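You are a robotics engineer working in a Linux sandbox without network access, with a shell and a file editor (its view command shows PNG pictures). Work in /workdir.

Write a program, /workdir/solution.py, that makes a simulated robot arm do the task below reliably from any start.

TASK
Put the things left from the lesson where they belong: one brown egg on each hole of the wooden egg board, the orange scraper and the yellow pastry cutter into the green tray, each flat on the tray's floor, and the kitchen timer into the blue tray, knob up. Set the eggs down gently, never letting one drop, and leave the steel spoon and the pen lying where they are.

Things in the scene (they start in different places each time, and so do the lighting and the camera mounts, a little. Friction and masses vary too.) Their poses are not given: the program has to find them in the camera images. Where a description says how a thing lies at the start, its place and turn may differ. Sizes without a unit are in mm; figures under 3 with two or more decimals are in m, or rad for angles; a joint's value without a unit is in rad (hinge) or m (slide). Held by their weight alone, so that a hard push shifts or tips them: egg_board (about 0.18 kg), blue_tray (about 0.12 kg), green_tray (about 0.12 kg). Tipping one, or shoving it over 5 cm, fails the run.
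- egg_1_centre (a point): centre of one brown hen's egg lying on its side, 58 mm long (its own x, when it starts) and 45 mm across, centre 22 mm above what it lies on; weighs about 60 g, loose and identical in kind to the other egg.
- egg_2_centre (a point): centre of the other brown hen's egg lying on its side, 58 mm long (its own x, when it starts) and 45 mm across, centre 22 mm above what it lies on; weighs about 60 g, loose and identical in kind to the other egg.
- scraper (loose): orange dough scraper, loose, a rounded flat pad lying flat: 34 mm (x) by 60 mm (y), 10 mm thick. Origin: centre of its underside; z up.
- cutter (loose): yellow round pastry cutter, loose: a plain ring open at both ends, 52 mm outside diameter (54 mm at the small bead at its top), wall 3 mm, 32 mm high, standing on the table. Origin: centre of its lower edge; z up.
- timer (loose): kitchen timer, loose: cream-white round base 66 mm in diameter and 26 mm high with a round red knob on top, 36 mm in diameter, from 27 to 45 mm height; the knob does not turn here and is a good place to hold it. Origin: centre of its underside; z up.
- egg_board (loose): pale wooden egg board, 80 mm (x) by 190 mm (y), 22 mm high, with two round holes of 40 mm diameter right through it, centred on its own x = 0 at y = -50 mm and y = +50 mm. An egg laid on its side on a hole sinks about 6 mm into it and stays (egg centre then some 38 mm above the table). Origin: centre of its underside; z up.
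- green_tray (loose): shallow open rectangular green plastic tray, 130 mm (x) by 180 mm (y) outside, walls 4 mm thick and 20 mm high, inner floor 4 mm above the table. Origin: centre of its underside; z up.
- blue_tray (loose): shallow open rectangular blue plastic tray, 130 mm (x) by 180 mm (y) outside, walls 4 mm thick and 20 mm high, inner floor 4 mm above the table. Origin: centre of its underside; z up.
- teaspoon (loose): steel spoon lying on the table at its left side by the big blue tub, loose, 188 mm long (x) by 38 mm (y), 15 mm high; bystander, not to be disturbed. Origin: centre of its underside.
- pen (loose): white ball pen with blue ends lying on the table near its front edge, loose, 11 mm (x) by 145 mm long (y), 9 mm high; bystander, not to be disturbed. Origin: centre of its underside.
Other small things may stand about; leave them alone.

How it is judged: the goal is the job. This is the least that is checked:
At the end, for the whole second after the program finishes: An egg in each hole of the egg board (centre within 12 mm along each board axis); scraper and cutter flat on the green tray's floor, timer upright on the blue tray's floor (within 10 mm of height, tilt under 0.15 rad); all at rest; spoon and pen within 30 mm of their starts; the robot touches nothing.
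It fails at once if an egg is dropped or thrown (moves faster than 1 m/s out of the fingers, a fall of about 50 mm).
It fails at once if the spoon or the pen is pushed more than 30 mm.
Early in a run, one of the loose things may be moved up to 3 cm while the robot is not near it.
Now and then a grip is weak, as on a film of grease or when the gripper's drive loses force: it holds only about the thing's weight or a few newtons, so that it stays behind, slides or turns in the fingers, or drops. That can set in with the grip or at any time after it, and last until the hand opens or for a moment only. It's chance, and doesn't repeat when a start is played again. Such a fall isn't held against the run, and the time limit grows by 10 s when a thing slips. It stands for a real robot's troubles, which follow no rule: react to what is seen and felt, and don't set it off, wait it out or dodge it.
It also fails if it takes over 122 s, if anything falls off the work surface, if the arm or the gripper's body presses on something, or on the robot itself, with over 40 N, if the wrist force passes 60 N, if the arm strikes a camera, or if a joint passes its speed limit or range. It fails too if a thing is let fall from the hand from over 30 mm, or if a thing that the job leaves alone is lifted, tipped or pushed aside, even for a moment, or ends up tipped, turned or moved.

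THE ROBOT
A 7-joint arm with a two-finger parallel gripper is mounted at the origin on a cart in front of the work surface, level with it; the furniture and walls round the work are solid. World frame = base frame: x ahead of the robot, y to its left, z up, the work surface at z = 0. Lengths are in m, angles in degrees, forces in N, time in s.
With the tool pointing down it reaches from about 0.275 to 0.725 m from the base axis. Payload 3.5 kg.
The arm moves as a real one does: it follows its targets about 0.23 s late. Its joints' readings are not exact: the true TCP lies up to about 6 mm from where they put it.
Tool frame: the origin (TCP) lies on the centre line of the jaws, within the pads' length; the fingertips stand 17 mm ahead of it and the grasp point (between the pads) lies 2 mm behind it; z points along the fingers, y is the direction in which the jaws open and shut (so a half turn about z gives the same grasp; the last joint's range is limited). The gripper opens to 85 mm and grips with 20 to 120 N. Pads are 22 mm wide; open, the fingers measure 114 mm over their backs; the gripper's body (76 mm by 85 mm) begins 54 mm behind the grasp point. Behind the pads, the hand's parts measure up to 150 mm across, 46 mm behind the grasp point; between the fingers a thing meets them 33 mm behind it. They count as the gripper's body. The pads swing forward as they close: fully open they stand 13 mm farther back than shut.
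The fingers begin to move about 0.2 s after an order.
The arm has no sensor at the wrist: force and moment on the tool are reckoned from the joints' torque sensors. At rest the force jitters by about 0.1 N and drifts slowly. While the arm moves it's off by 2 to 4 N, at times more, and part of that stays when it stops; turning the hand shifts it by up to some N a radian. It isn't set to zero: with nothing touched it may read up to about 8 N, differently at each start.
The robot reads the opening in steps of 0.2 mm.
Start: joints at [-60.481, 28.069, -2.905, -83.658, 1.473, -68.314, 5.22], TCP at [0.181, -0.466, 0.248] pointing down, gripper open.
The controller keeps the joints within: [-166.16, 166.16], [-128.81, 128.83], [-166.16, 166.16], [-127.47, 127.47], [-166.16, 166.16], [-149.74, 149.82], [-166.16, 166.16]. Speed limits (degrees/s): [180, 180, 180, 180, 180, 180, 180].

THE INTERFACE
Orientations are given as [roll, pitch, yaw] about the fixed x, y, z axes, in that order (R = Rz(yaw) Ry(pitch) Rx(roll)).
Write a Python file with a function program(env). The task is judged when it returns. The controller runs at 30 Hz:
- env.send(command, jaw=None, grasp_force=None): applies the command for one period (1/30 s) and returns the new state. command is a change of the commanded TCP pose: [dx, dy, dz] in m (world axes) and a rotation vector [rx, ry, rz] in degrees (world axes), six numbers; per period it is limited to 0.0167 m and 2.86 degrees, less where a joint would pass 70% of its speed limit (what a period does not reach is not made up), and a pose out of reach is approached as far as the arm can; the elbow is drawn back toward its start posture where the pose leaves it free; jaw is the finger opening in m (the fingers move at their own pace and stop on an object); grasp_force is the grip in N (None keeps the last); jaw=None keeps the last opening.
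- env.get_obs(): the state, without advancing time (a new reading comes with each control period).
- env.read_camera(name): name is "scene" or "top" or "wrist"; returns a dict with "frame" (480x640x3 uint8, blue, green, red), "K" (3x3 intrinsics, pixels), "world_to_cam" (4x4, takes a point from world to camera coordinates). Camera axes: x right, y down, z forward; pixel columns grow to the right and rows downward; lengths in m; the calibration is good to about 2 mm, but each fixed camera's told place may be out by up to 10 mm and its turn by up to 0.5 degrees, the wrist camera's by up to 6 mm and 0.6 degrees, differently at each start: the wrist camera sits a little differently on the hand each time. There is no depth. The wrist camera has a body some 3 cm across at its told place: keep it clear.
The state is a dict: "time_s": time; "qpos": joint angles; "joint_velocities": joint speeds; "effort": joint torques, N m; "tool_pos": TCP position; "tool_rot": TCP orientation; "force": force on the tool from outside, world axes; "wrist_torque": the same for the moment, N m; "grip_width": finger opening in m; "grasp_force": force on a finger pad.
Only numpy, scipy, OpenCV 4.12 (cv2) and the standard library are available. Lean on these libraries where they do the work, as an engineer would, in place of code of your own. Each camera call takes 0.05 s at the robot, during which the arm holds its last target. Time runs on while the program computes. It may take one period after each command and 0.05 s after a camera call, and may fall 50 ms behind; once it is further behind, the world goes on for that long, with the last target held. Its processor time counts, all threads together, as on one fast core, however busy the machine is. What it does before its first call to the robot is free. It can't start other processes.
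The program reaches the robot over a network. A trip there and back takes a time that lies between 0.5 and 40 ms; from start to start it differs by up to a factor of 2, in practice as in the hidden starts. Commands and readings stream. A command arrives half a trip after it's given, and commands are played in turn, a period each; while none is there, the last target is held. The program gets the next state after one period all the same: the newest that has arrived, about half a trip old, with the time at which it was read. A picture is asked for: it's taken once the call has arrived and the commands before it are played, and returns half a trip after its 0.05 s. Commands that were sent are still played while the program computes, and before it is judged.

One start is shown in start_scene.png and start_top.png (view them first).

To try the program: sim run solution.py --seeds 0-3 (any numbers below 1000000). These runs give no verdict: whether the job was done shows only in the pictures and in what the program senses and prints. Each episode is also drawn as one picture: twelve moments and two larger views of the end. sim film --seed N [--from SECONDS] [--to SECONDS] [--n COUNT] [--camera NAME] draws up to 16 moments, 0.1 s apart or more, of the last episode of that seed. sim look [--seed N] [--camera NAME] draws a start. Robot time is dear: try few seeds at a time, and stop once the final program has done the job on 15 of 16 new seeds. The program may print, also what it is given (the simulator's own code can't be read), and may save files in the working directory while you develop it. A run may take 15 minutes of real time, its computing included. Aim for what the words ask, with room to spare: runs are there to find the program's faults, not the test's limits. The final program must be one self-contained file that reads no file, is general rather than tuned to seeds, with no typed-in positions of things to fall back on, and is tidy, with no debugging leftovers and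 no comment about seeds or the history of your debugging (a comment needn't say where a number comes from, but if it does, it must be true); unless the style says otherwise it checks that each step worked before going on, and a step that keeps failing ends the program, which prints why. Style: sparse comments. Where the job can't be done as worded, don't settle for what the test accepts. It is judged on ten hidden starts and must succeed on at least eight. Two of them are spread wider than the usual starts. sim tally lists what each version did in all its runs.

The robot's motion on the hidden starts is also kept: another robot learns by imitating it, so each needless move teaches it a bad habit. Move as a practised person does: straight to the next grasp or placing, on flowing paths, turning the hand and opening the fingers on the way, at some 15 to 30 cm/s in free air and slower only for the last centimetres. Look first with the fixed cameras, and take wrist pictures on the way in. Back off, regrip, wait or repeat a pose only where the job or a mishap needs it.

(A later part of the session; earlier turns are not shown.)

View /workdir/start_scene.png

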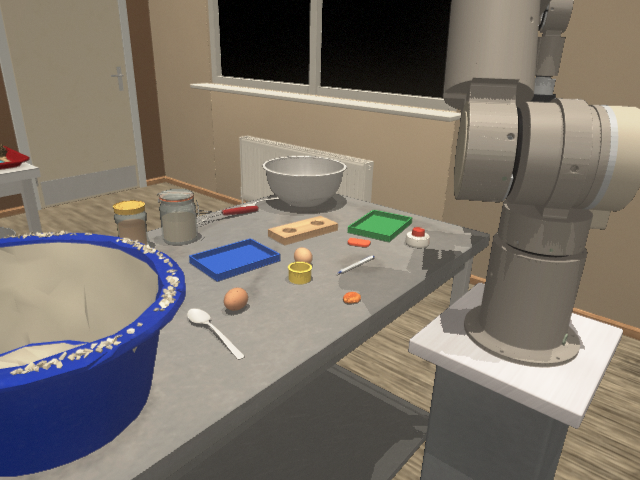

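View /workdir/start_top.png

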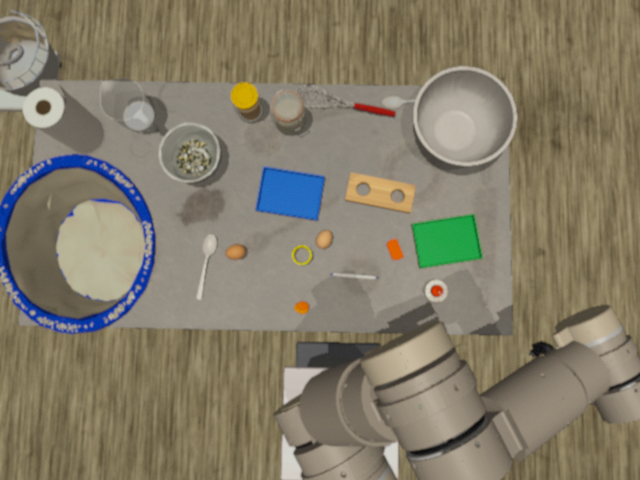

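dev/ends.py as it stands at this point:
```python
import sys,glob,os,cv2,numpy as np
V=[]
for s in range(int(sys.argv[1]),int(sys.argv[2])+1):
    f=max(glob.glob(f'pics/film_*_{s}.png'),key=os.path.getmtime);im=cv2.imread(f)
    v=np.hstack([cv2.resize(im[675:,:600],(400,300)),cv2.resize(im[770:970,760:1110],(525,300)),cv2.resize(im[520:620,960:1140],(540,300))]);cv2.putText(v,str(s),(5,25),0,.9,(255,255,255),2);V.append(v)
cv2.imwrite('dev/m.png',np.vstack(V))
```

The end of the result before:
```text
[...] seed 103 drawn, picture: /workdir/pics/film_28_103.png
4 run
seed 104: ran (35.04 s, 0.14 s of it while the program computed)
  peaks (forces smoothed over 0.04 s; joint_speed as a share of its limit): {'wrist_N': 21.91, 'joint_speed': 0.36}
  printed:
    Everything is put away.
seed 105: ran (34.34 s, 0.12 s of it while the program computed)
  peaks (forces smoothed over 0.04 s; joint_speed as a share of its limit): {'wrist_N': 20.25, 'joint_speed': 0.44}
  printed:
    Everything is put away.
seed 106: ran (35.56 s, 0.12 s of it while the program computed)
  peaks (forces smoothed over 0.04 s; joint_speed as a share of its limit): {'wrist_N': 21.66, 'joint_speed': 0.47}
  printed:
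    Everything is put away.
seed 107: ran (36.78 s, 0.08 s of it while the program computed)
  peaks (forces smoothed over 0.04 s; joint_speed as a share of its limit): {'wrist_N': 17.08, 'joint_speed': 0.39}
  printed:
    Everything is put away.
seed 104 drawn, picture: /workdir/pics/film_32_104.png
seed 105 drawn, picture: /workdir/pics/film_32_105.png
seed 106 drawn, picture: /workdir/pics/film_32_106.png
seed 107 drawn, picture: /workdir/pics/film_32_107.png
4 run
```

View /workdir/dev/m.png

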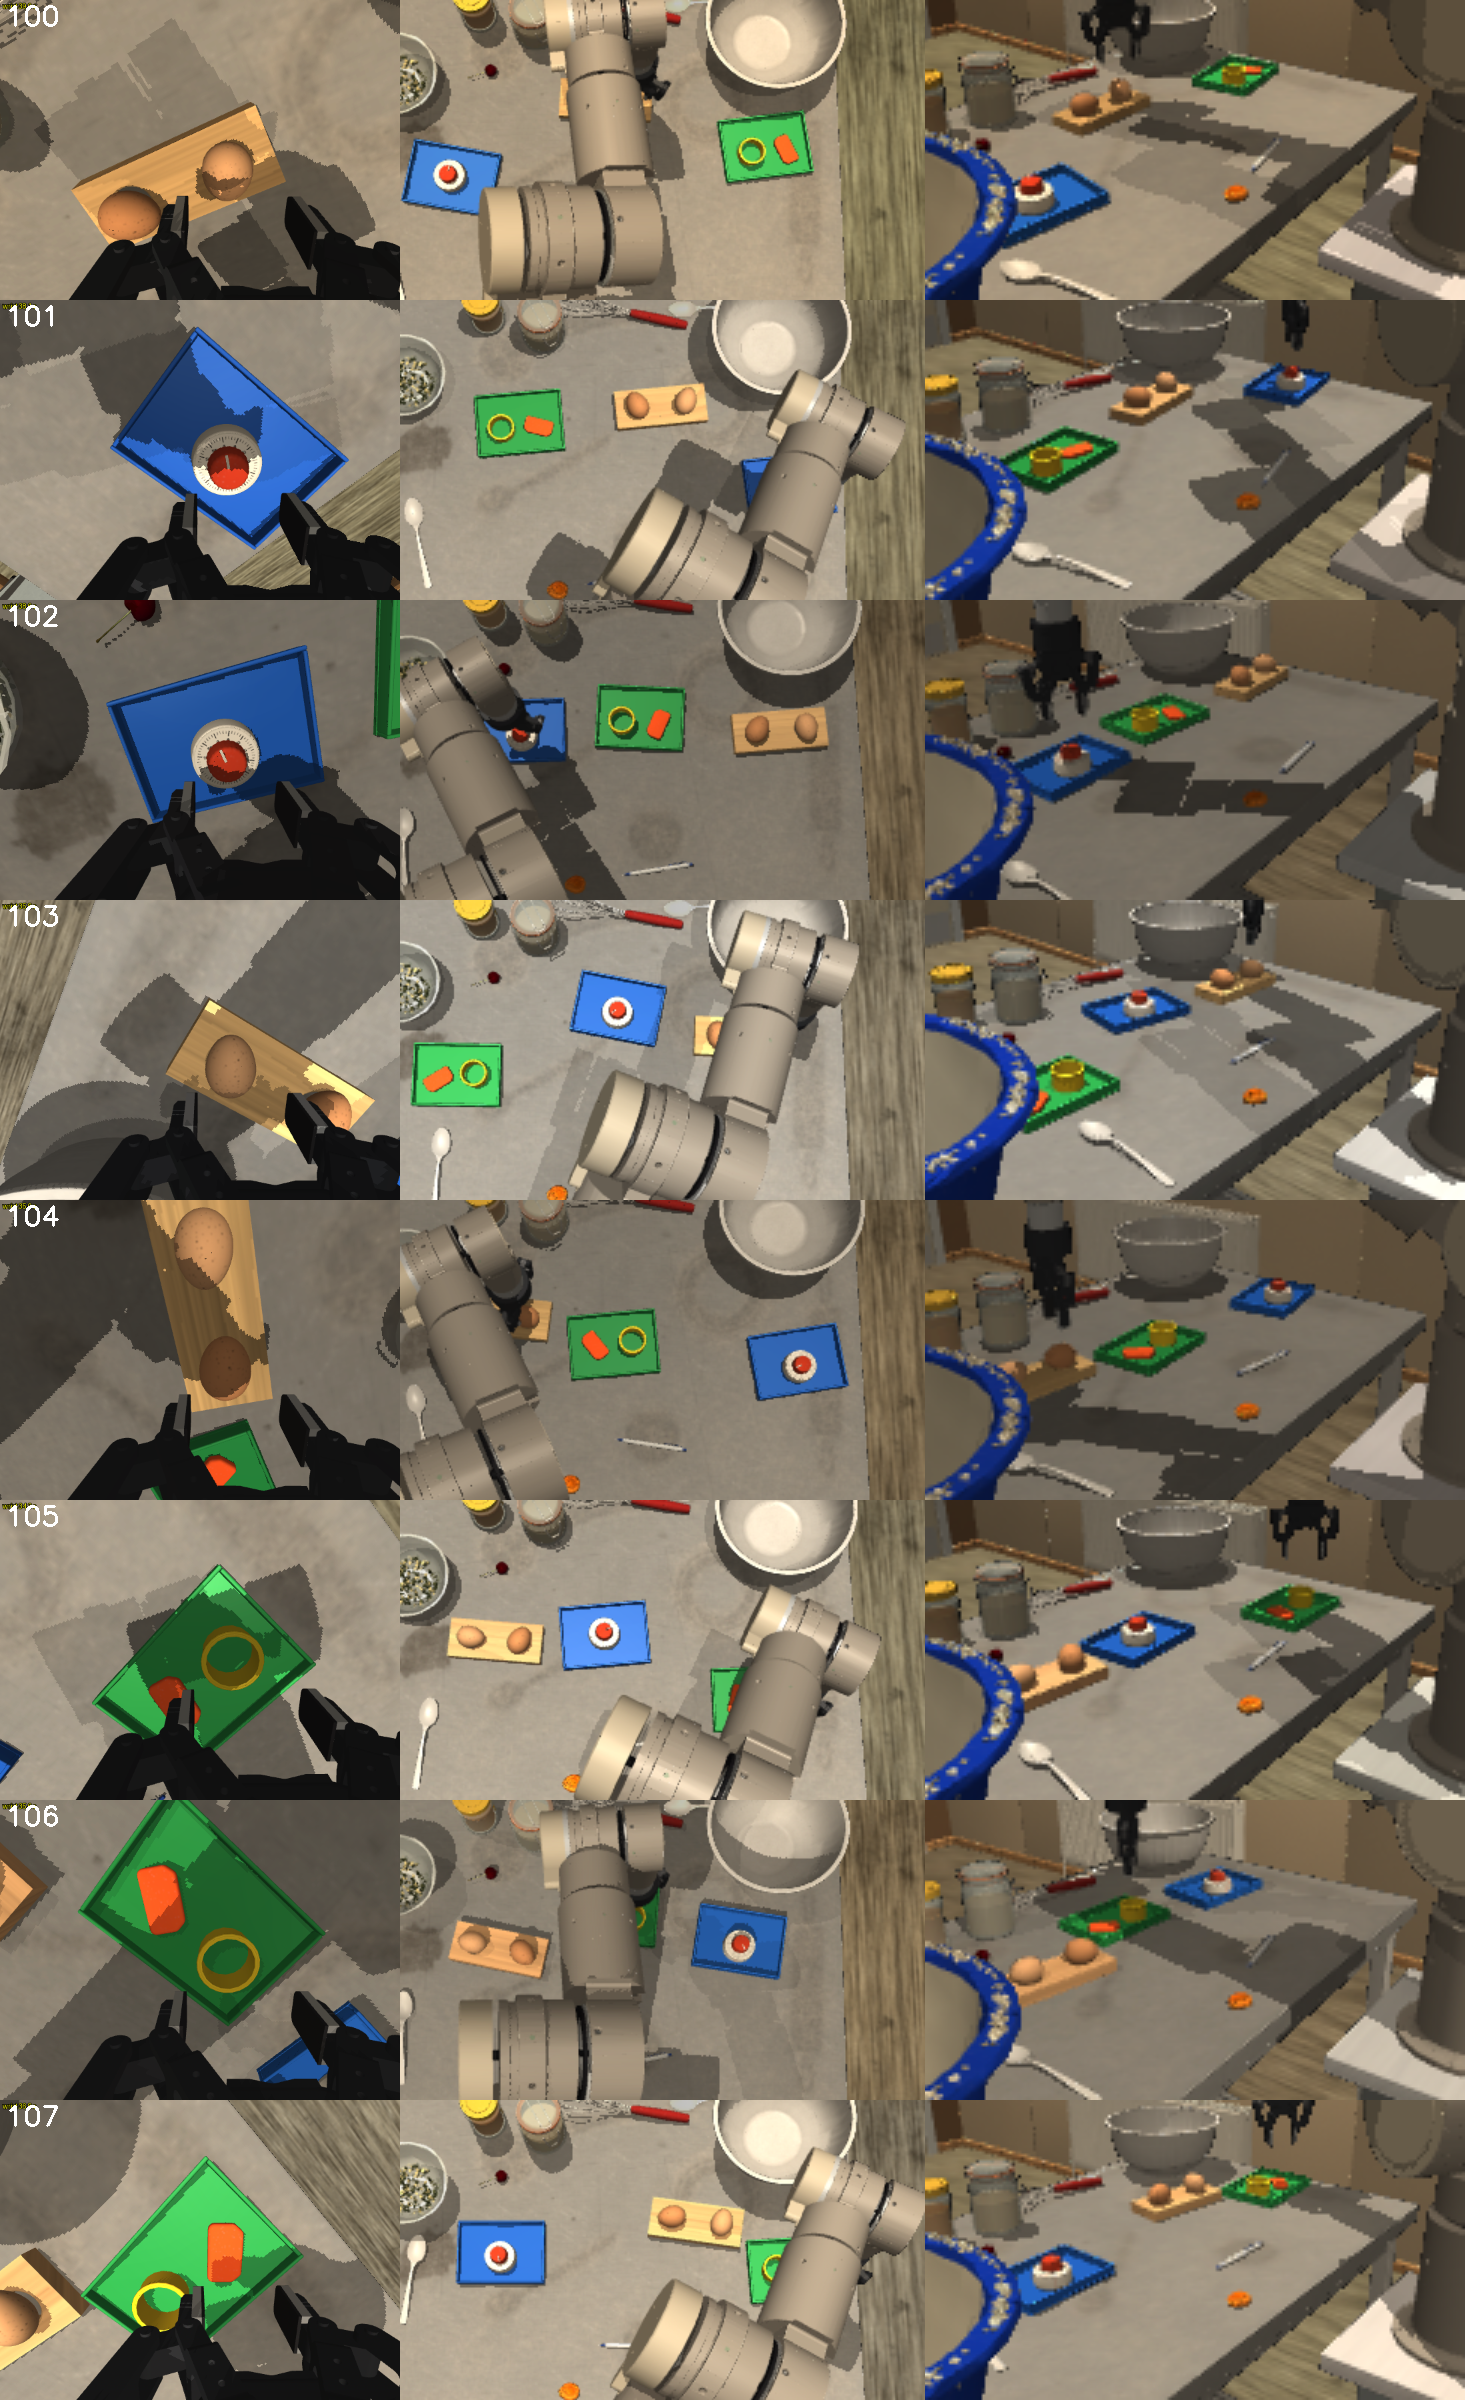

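```bash
cd /workdir; a=$(sim film --seed 100 --from 31 --to 39 --n 15 --camera wrist | awk '{print $2}'); b=$(sim film --seed 104 --from 27.5 --to 35 --n 15 --camera wrist| awk '{print $2}'); cp $a dev/m.png; cp $b dev/m2.png; sim tally
```

View /workdir/dev/m.png

View /workdir/dev/m2.png

```text
version 1, dev/cap.py: 5 runs, on seeds 0-4; peak wrist force 0 N, highest fall 0 mm, largest shift of a thing to be left alone 0 mm
version 2, dev/probe.py: 1 runs, on seeds 0; peak wrist force 50 N, highest fall 0 mm, largest shift of a thing to be left alone 0 mm
version 3, dev/logged.py: 1 runs, on seeds 9; peak wrist force 32 N, highest fall 0 mm, largest shift of a thing to be left alone 0 mm
version 4, dev/logged.py: 4 runs, on seeds 7-10; peak wrist force 23 N, highest fall 1 mm, largest shift of a thing to be left alone 0 mm
version 5, dev/logged.py: 4 runs, on seeds 20-23; peak wrist force 25 N, highest fall 0 mm, largest shift of a thing to be left alone 0 mm
version 6, dev/logged.py: 3 runs, on seeds 30-32; peak wrist force 37 N, highest fall 809 mm, largest shift of a thing to be left alone 0 mm
version 7, dev/logged.py: 3 runs, on seeds 31-32,46; peak wrist force 32 N, highest fall 0 mm, largest shift of a thing to be left alone 0 mm
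version 8, dev/logged.py: 3 runs, on seeds 5,31-32; peak wrist force 14 N, highest fall 1 mm, largest shift of a thing to be left alone 0 mm
version 9, solution.py as it stands: 8 runs, on seeds 100-107; peak wrist force 29 N, highest fall 0 mm, largest shift of a thing to be left alone 0 mm
```

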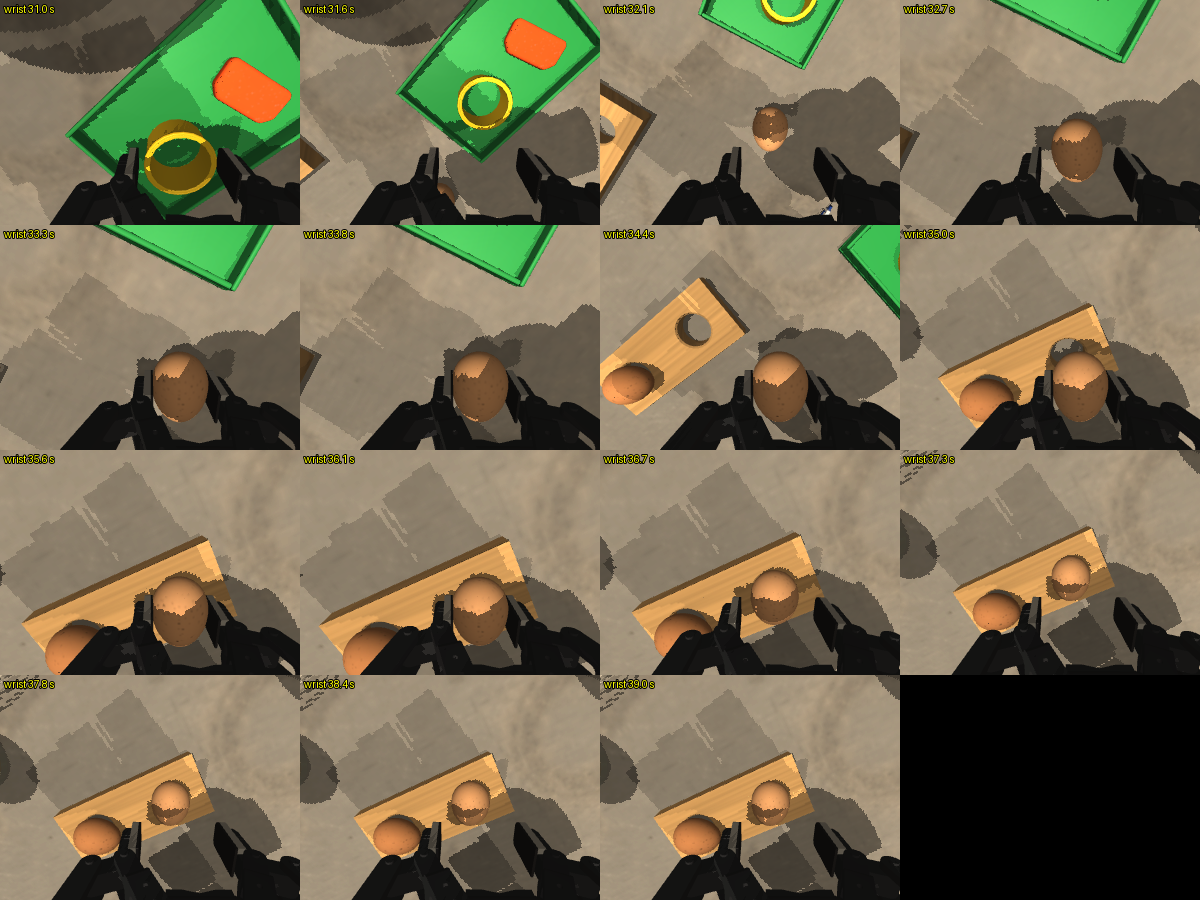

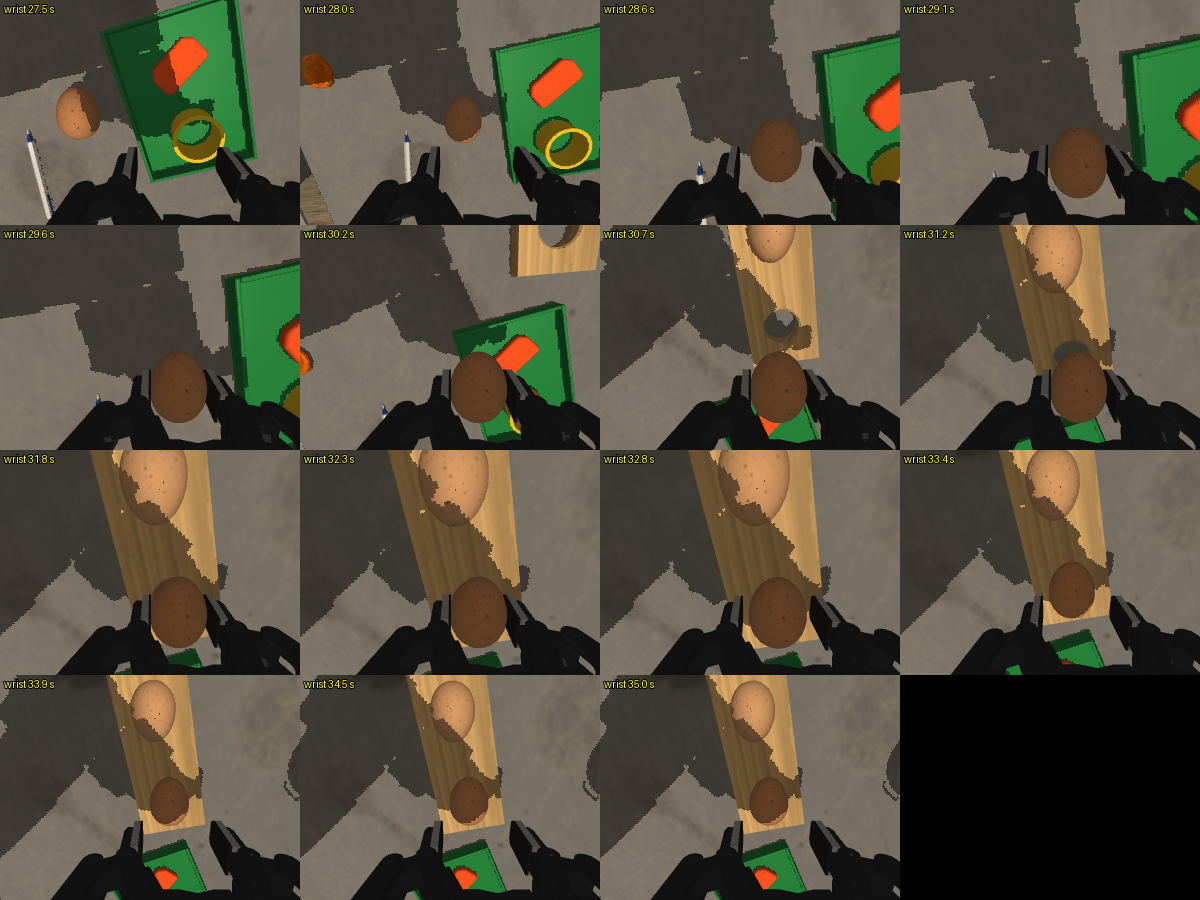

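```bash
cd /workdir; sim run solution.py --seeds 108-111; sim run solution.py --seeds 112-115; python3 dev/ends.py 108 115; sim tally | tail -1; awk 'length>120{print "LONG",NR}' solution.py; grep -n '#\|self.score' solution.py
```

View /workdir/dev/m.png

```text
seed 108: ran (33.43 s, 0.31 s of it while the program computed)
  peaks (forces smoothed over 0.04 s; joint_speed as a share of its limit): {'wrist_N': 11.2, 'joint_speed': 0.34}
  printed:
    Everything is put away.
seed 109: ran (33.11 s, 0.19 s of it while the program computed)
  peaks (forces smoothed over 0.04 s; joint_speed as a share of its limit): {'wrist_N': 17.24, 'joint_speed': 0.49}
  printed:
    Everything is put away.
seed 110: ran (34.84 s, 0.21 s of it while the program computed)
  peaks (forces smoothed over 0.04 s; joint_speed as a share of its limit): {'wrist_N': 15.28, 'joint_speed': 0.35}
  printed:
    Everything is put away.
seed 111: ran (38.56 s, 0.12 s of it while the program computed)
  peaks (forces smoothed over 0.04 s; joint_speed as a share of its limit): {'wrist_N': 17.3, 'joint_speed': 0.35}
  printed:
    timer, 3.7 s: it slipped out of the fingers
    Everything is put away.
seed 108 drawn, picture: /workdir/pics/film_36_108.png
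seed 109 drawn, picture: /workdir/pics/film_36_109.png
seed 110 drawn, picture: /workdir/pics/film_36_110.png
seed 111 drawn, picture: /workdir/pics/film_36_111.png
4 run
seed 112: ran (36.04 s, 0.28 s of it while the program computed)
  peaks (forces smoothed over 0.04 s; joint_speed as a share of its limit): {'wrist_N': 16.86, 'joint_speed': 0.32}
  printed:
    Everything is put away.
seed 113: ran (37.03 s, 0.12 s of it while the program computed)
  peaks (forces smoothed over 0.04 s; joint_speed as a share of its limit): {'wrist_N': 13.99, 'joint_speed': 0.34}
  printed:
    egg, 22.8 s: it slipped out of the fingers
    Everything is put away.
seed 114: ran (33.09 s, 0.09 s of it while the program computed)
  peaks (forces smoothed over 0.04 s; joint_speed as a share of its limit): {'wrist_N': 11.81, 'joint_speed': 0.33}
  printed:
    Everything is put away.
seed 115: ran (35.73 s, 0.14 s of it while the program computed)
  peaks (forces smoothed over 0.04 s; joint_speed as a share of its limit): {'wrist_N': 12.5, 'joint_speed': 0.4}
  printed:
    Everything is put away.
seed 112 drawn, picture: /workdir/pics/film_40_112.png
seed 113 drawn, picture: /workdir/pics/film_40_113.png
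seed 114 drawn, picture: /workdir/pics/film_40_114.png
seed 115 drawn, picture: /workdir/pics/film_40_115.png
4 run
version 9, solution.py as it stands: 16 runs, on seeds 100-115; peak wrist force 29 N, highest fall 0 mm, largest shift of a thing to be left alone 0 mm
20:START_TARGET = (0.181, -0.466, 0.248)  # of the controller; the arm rests a little off it
35:# ---------------------------------------------------------------- shapes
87:    shape: np.ndarray        # points whose hull is the coloured part, long side along x
88:    tint: tuple              # blue, green, red weights that pick its colour out
89:    colours: list            # (hue from, hue to, least saturation), tried in turn
92:    height_error: float      # of the height that its size in a wrist picture gives
94:    tip_height: float = 0    # of the fingertips above its underside
134:    refined: bool = False    # measured by the wrist camera
135:    slot: int = None         # set once it is where it belongs
137:    width: float = 0         # across which it is gripped
158:# ---------------------------------------------------------------- vision
173:        self.image[clipped, 2] = np.maximum(red, green + ((green - blue) / 2).clip(0, 0.08))  # red burns out first
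428:# ---------------------------------------------------------------- motion
529:# ---------------------------------------------------------------- the job
542:    # What is where.
623:    # Planning.
713:    # Steps.
```

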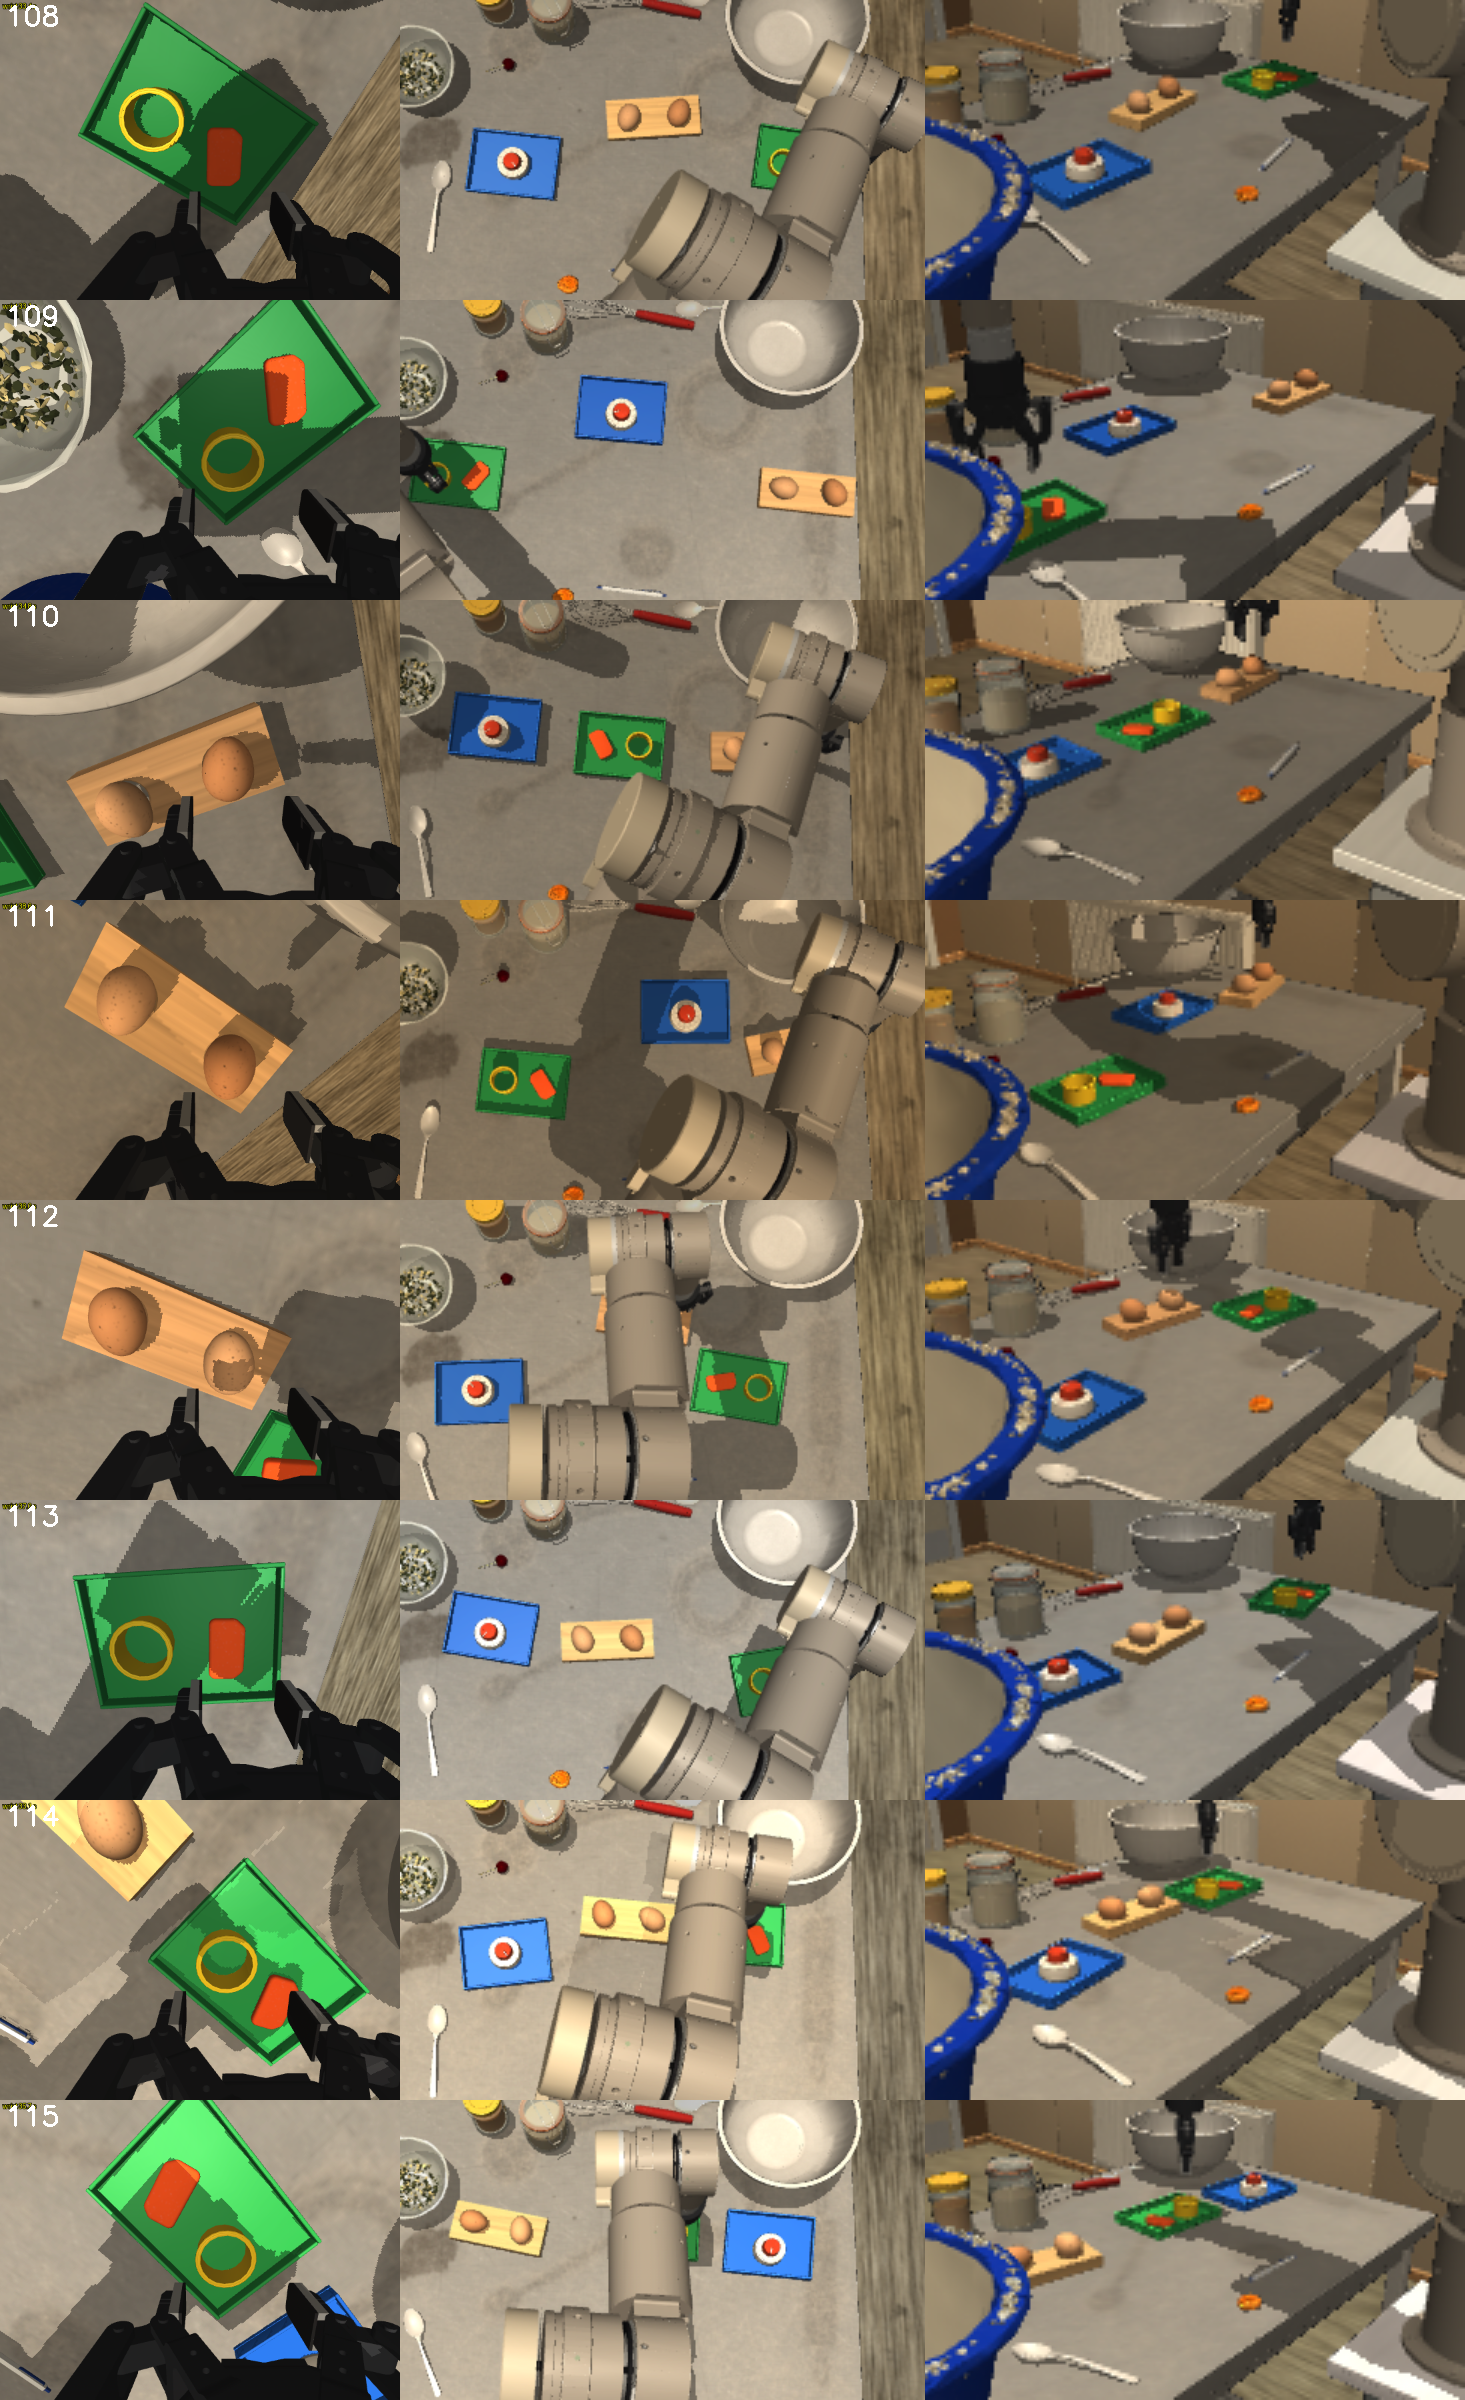

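```bash
cd /workdir; a=$(sim film --seed 109 --from 18 --to 33 --n 16 --camera wrist | awk '{print $2}'); cp $a dev/m.png
```

View /workdir/dev/m.png

View /workdir/pics/film_36_109.png

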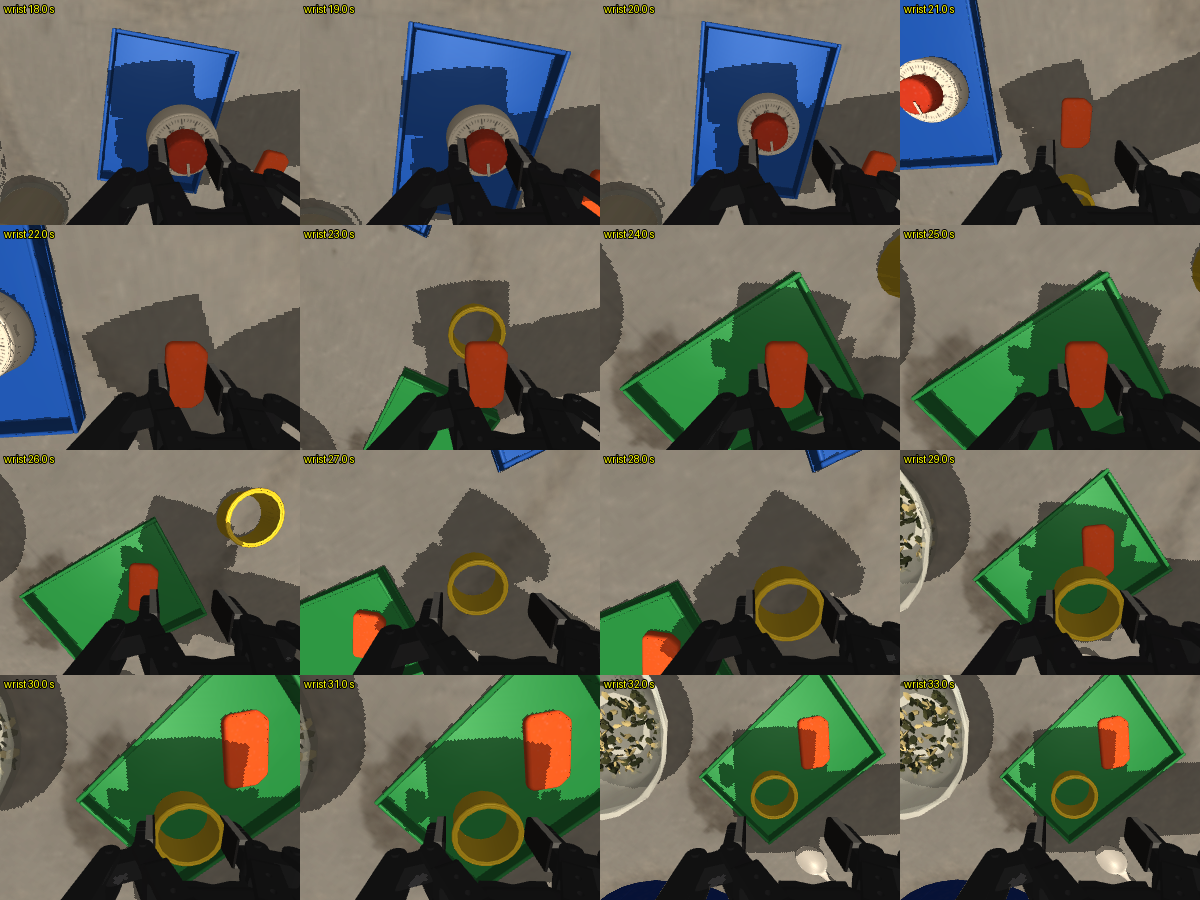

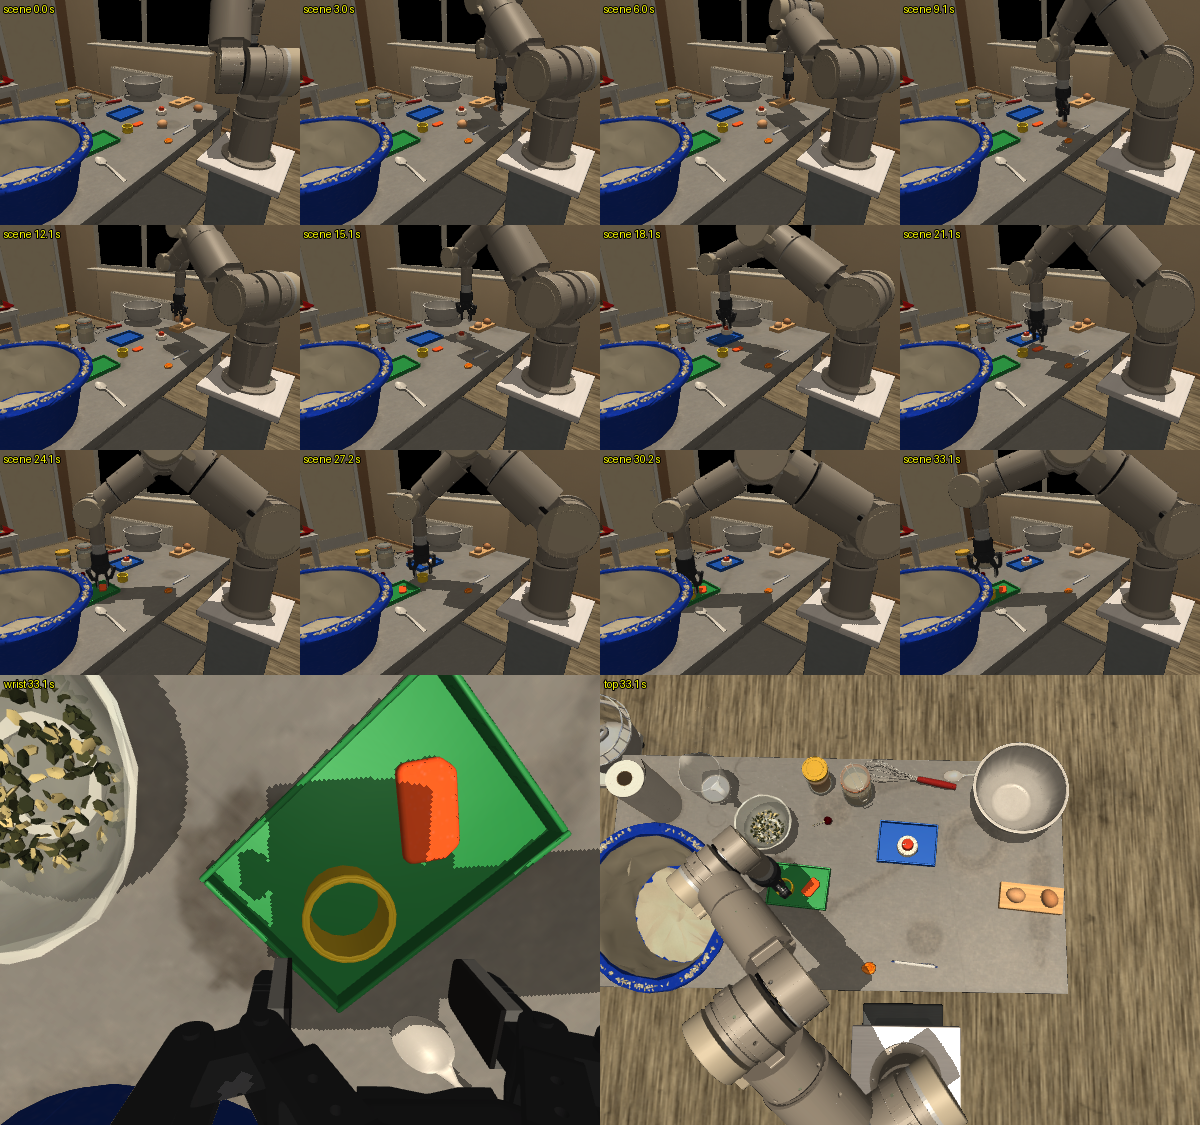

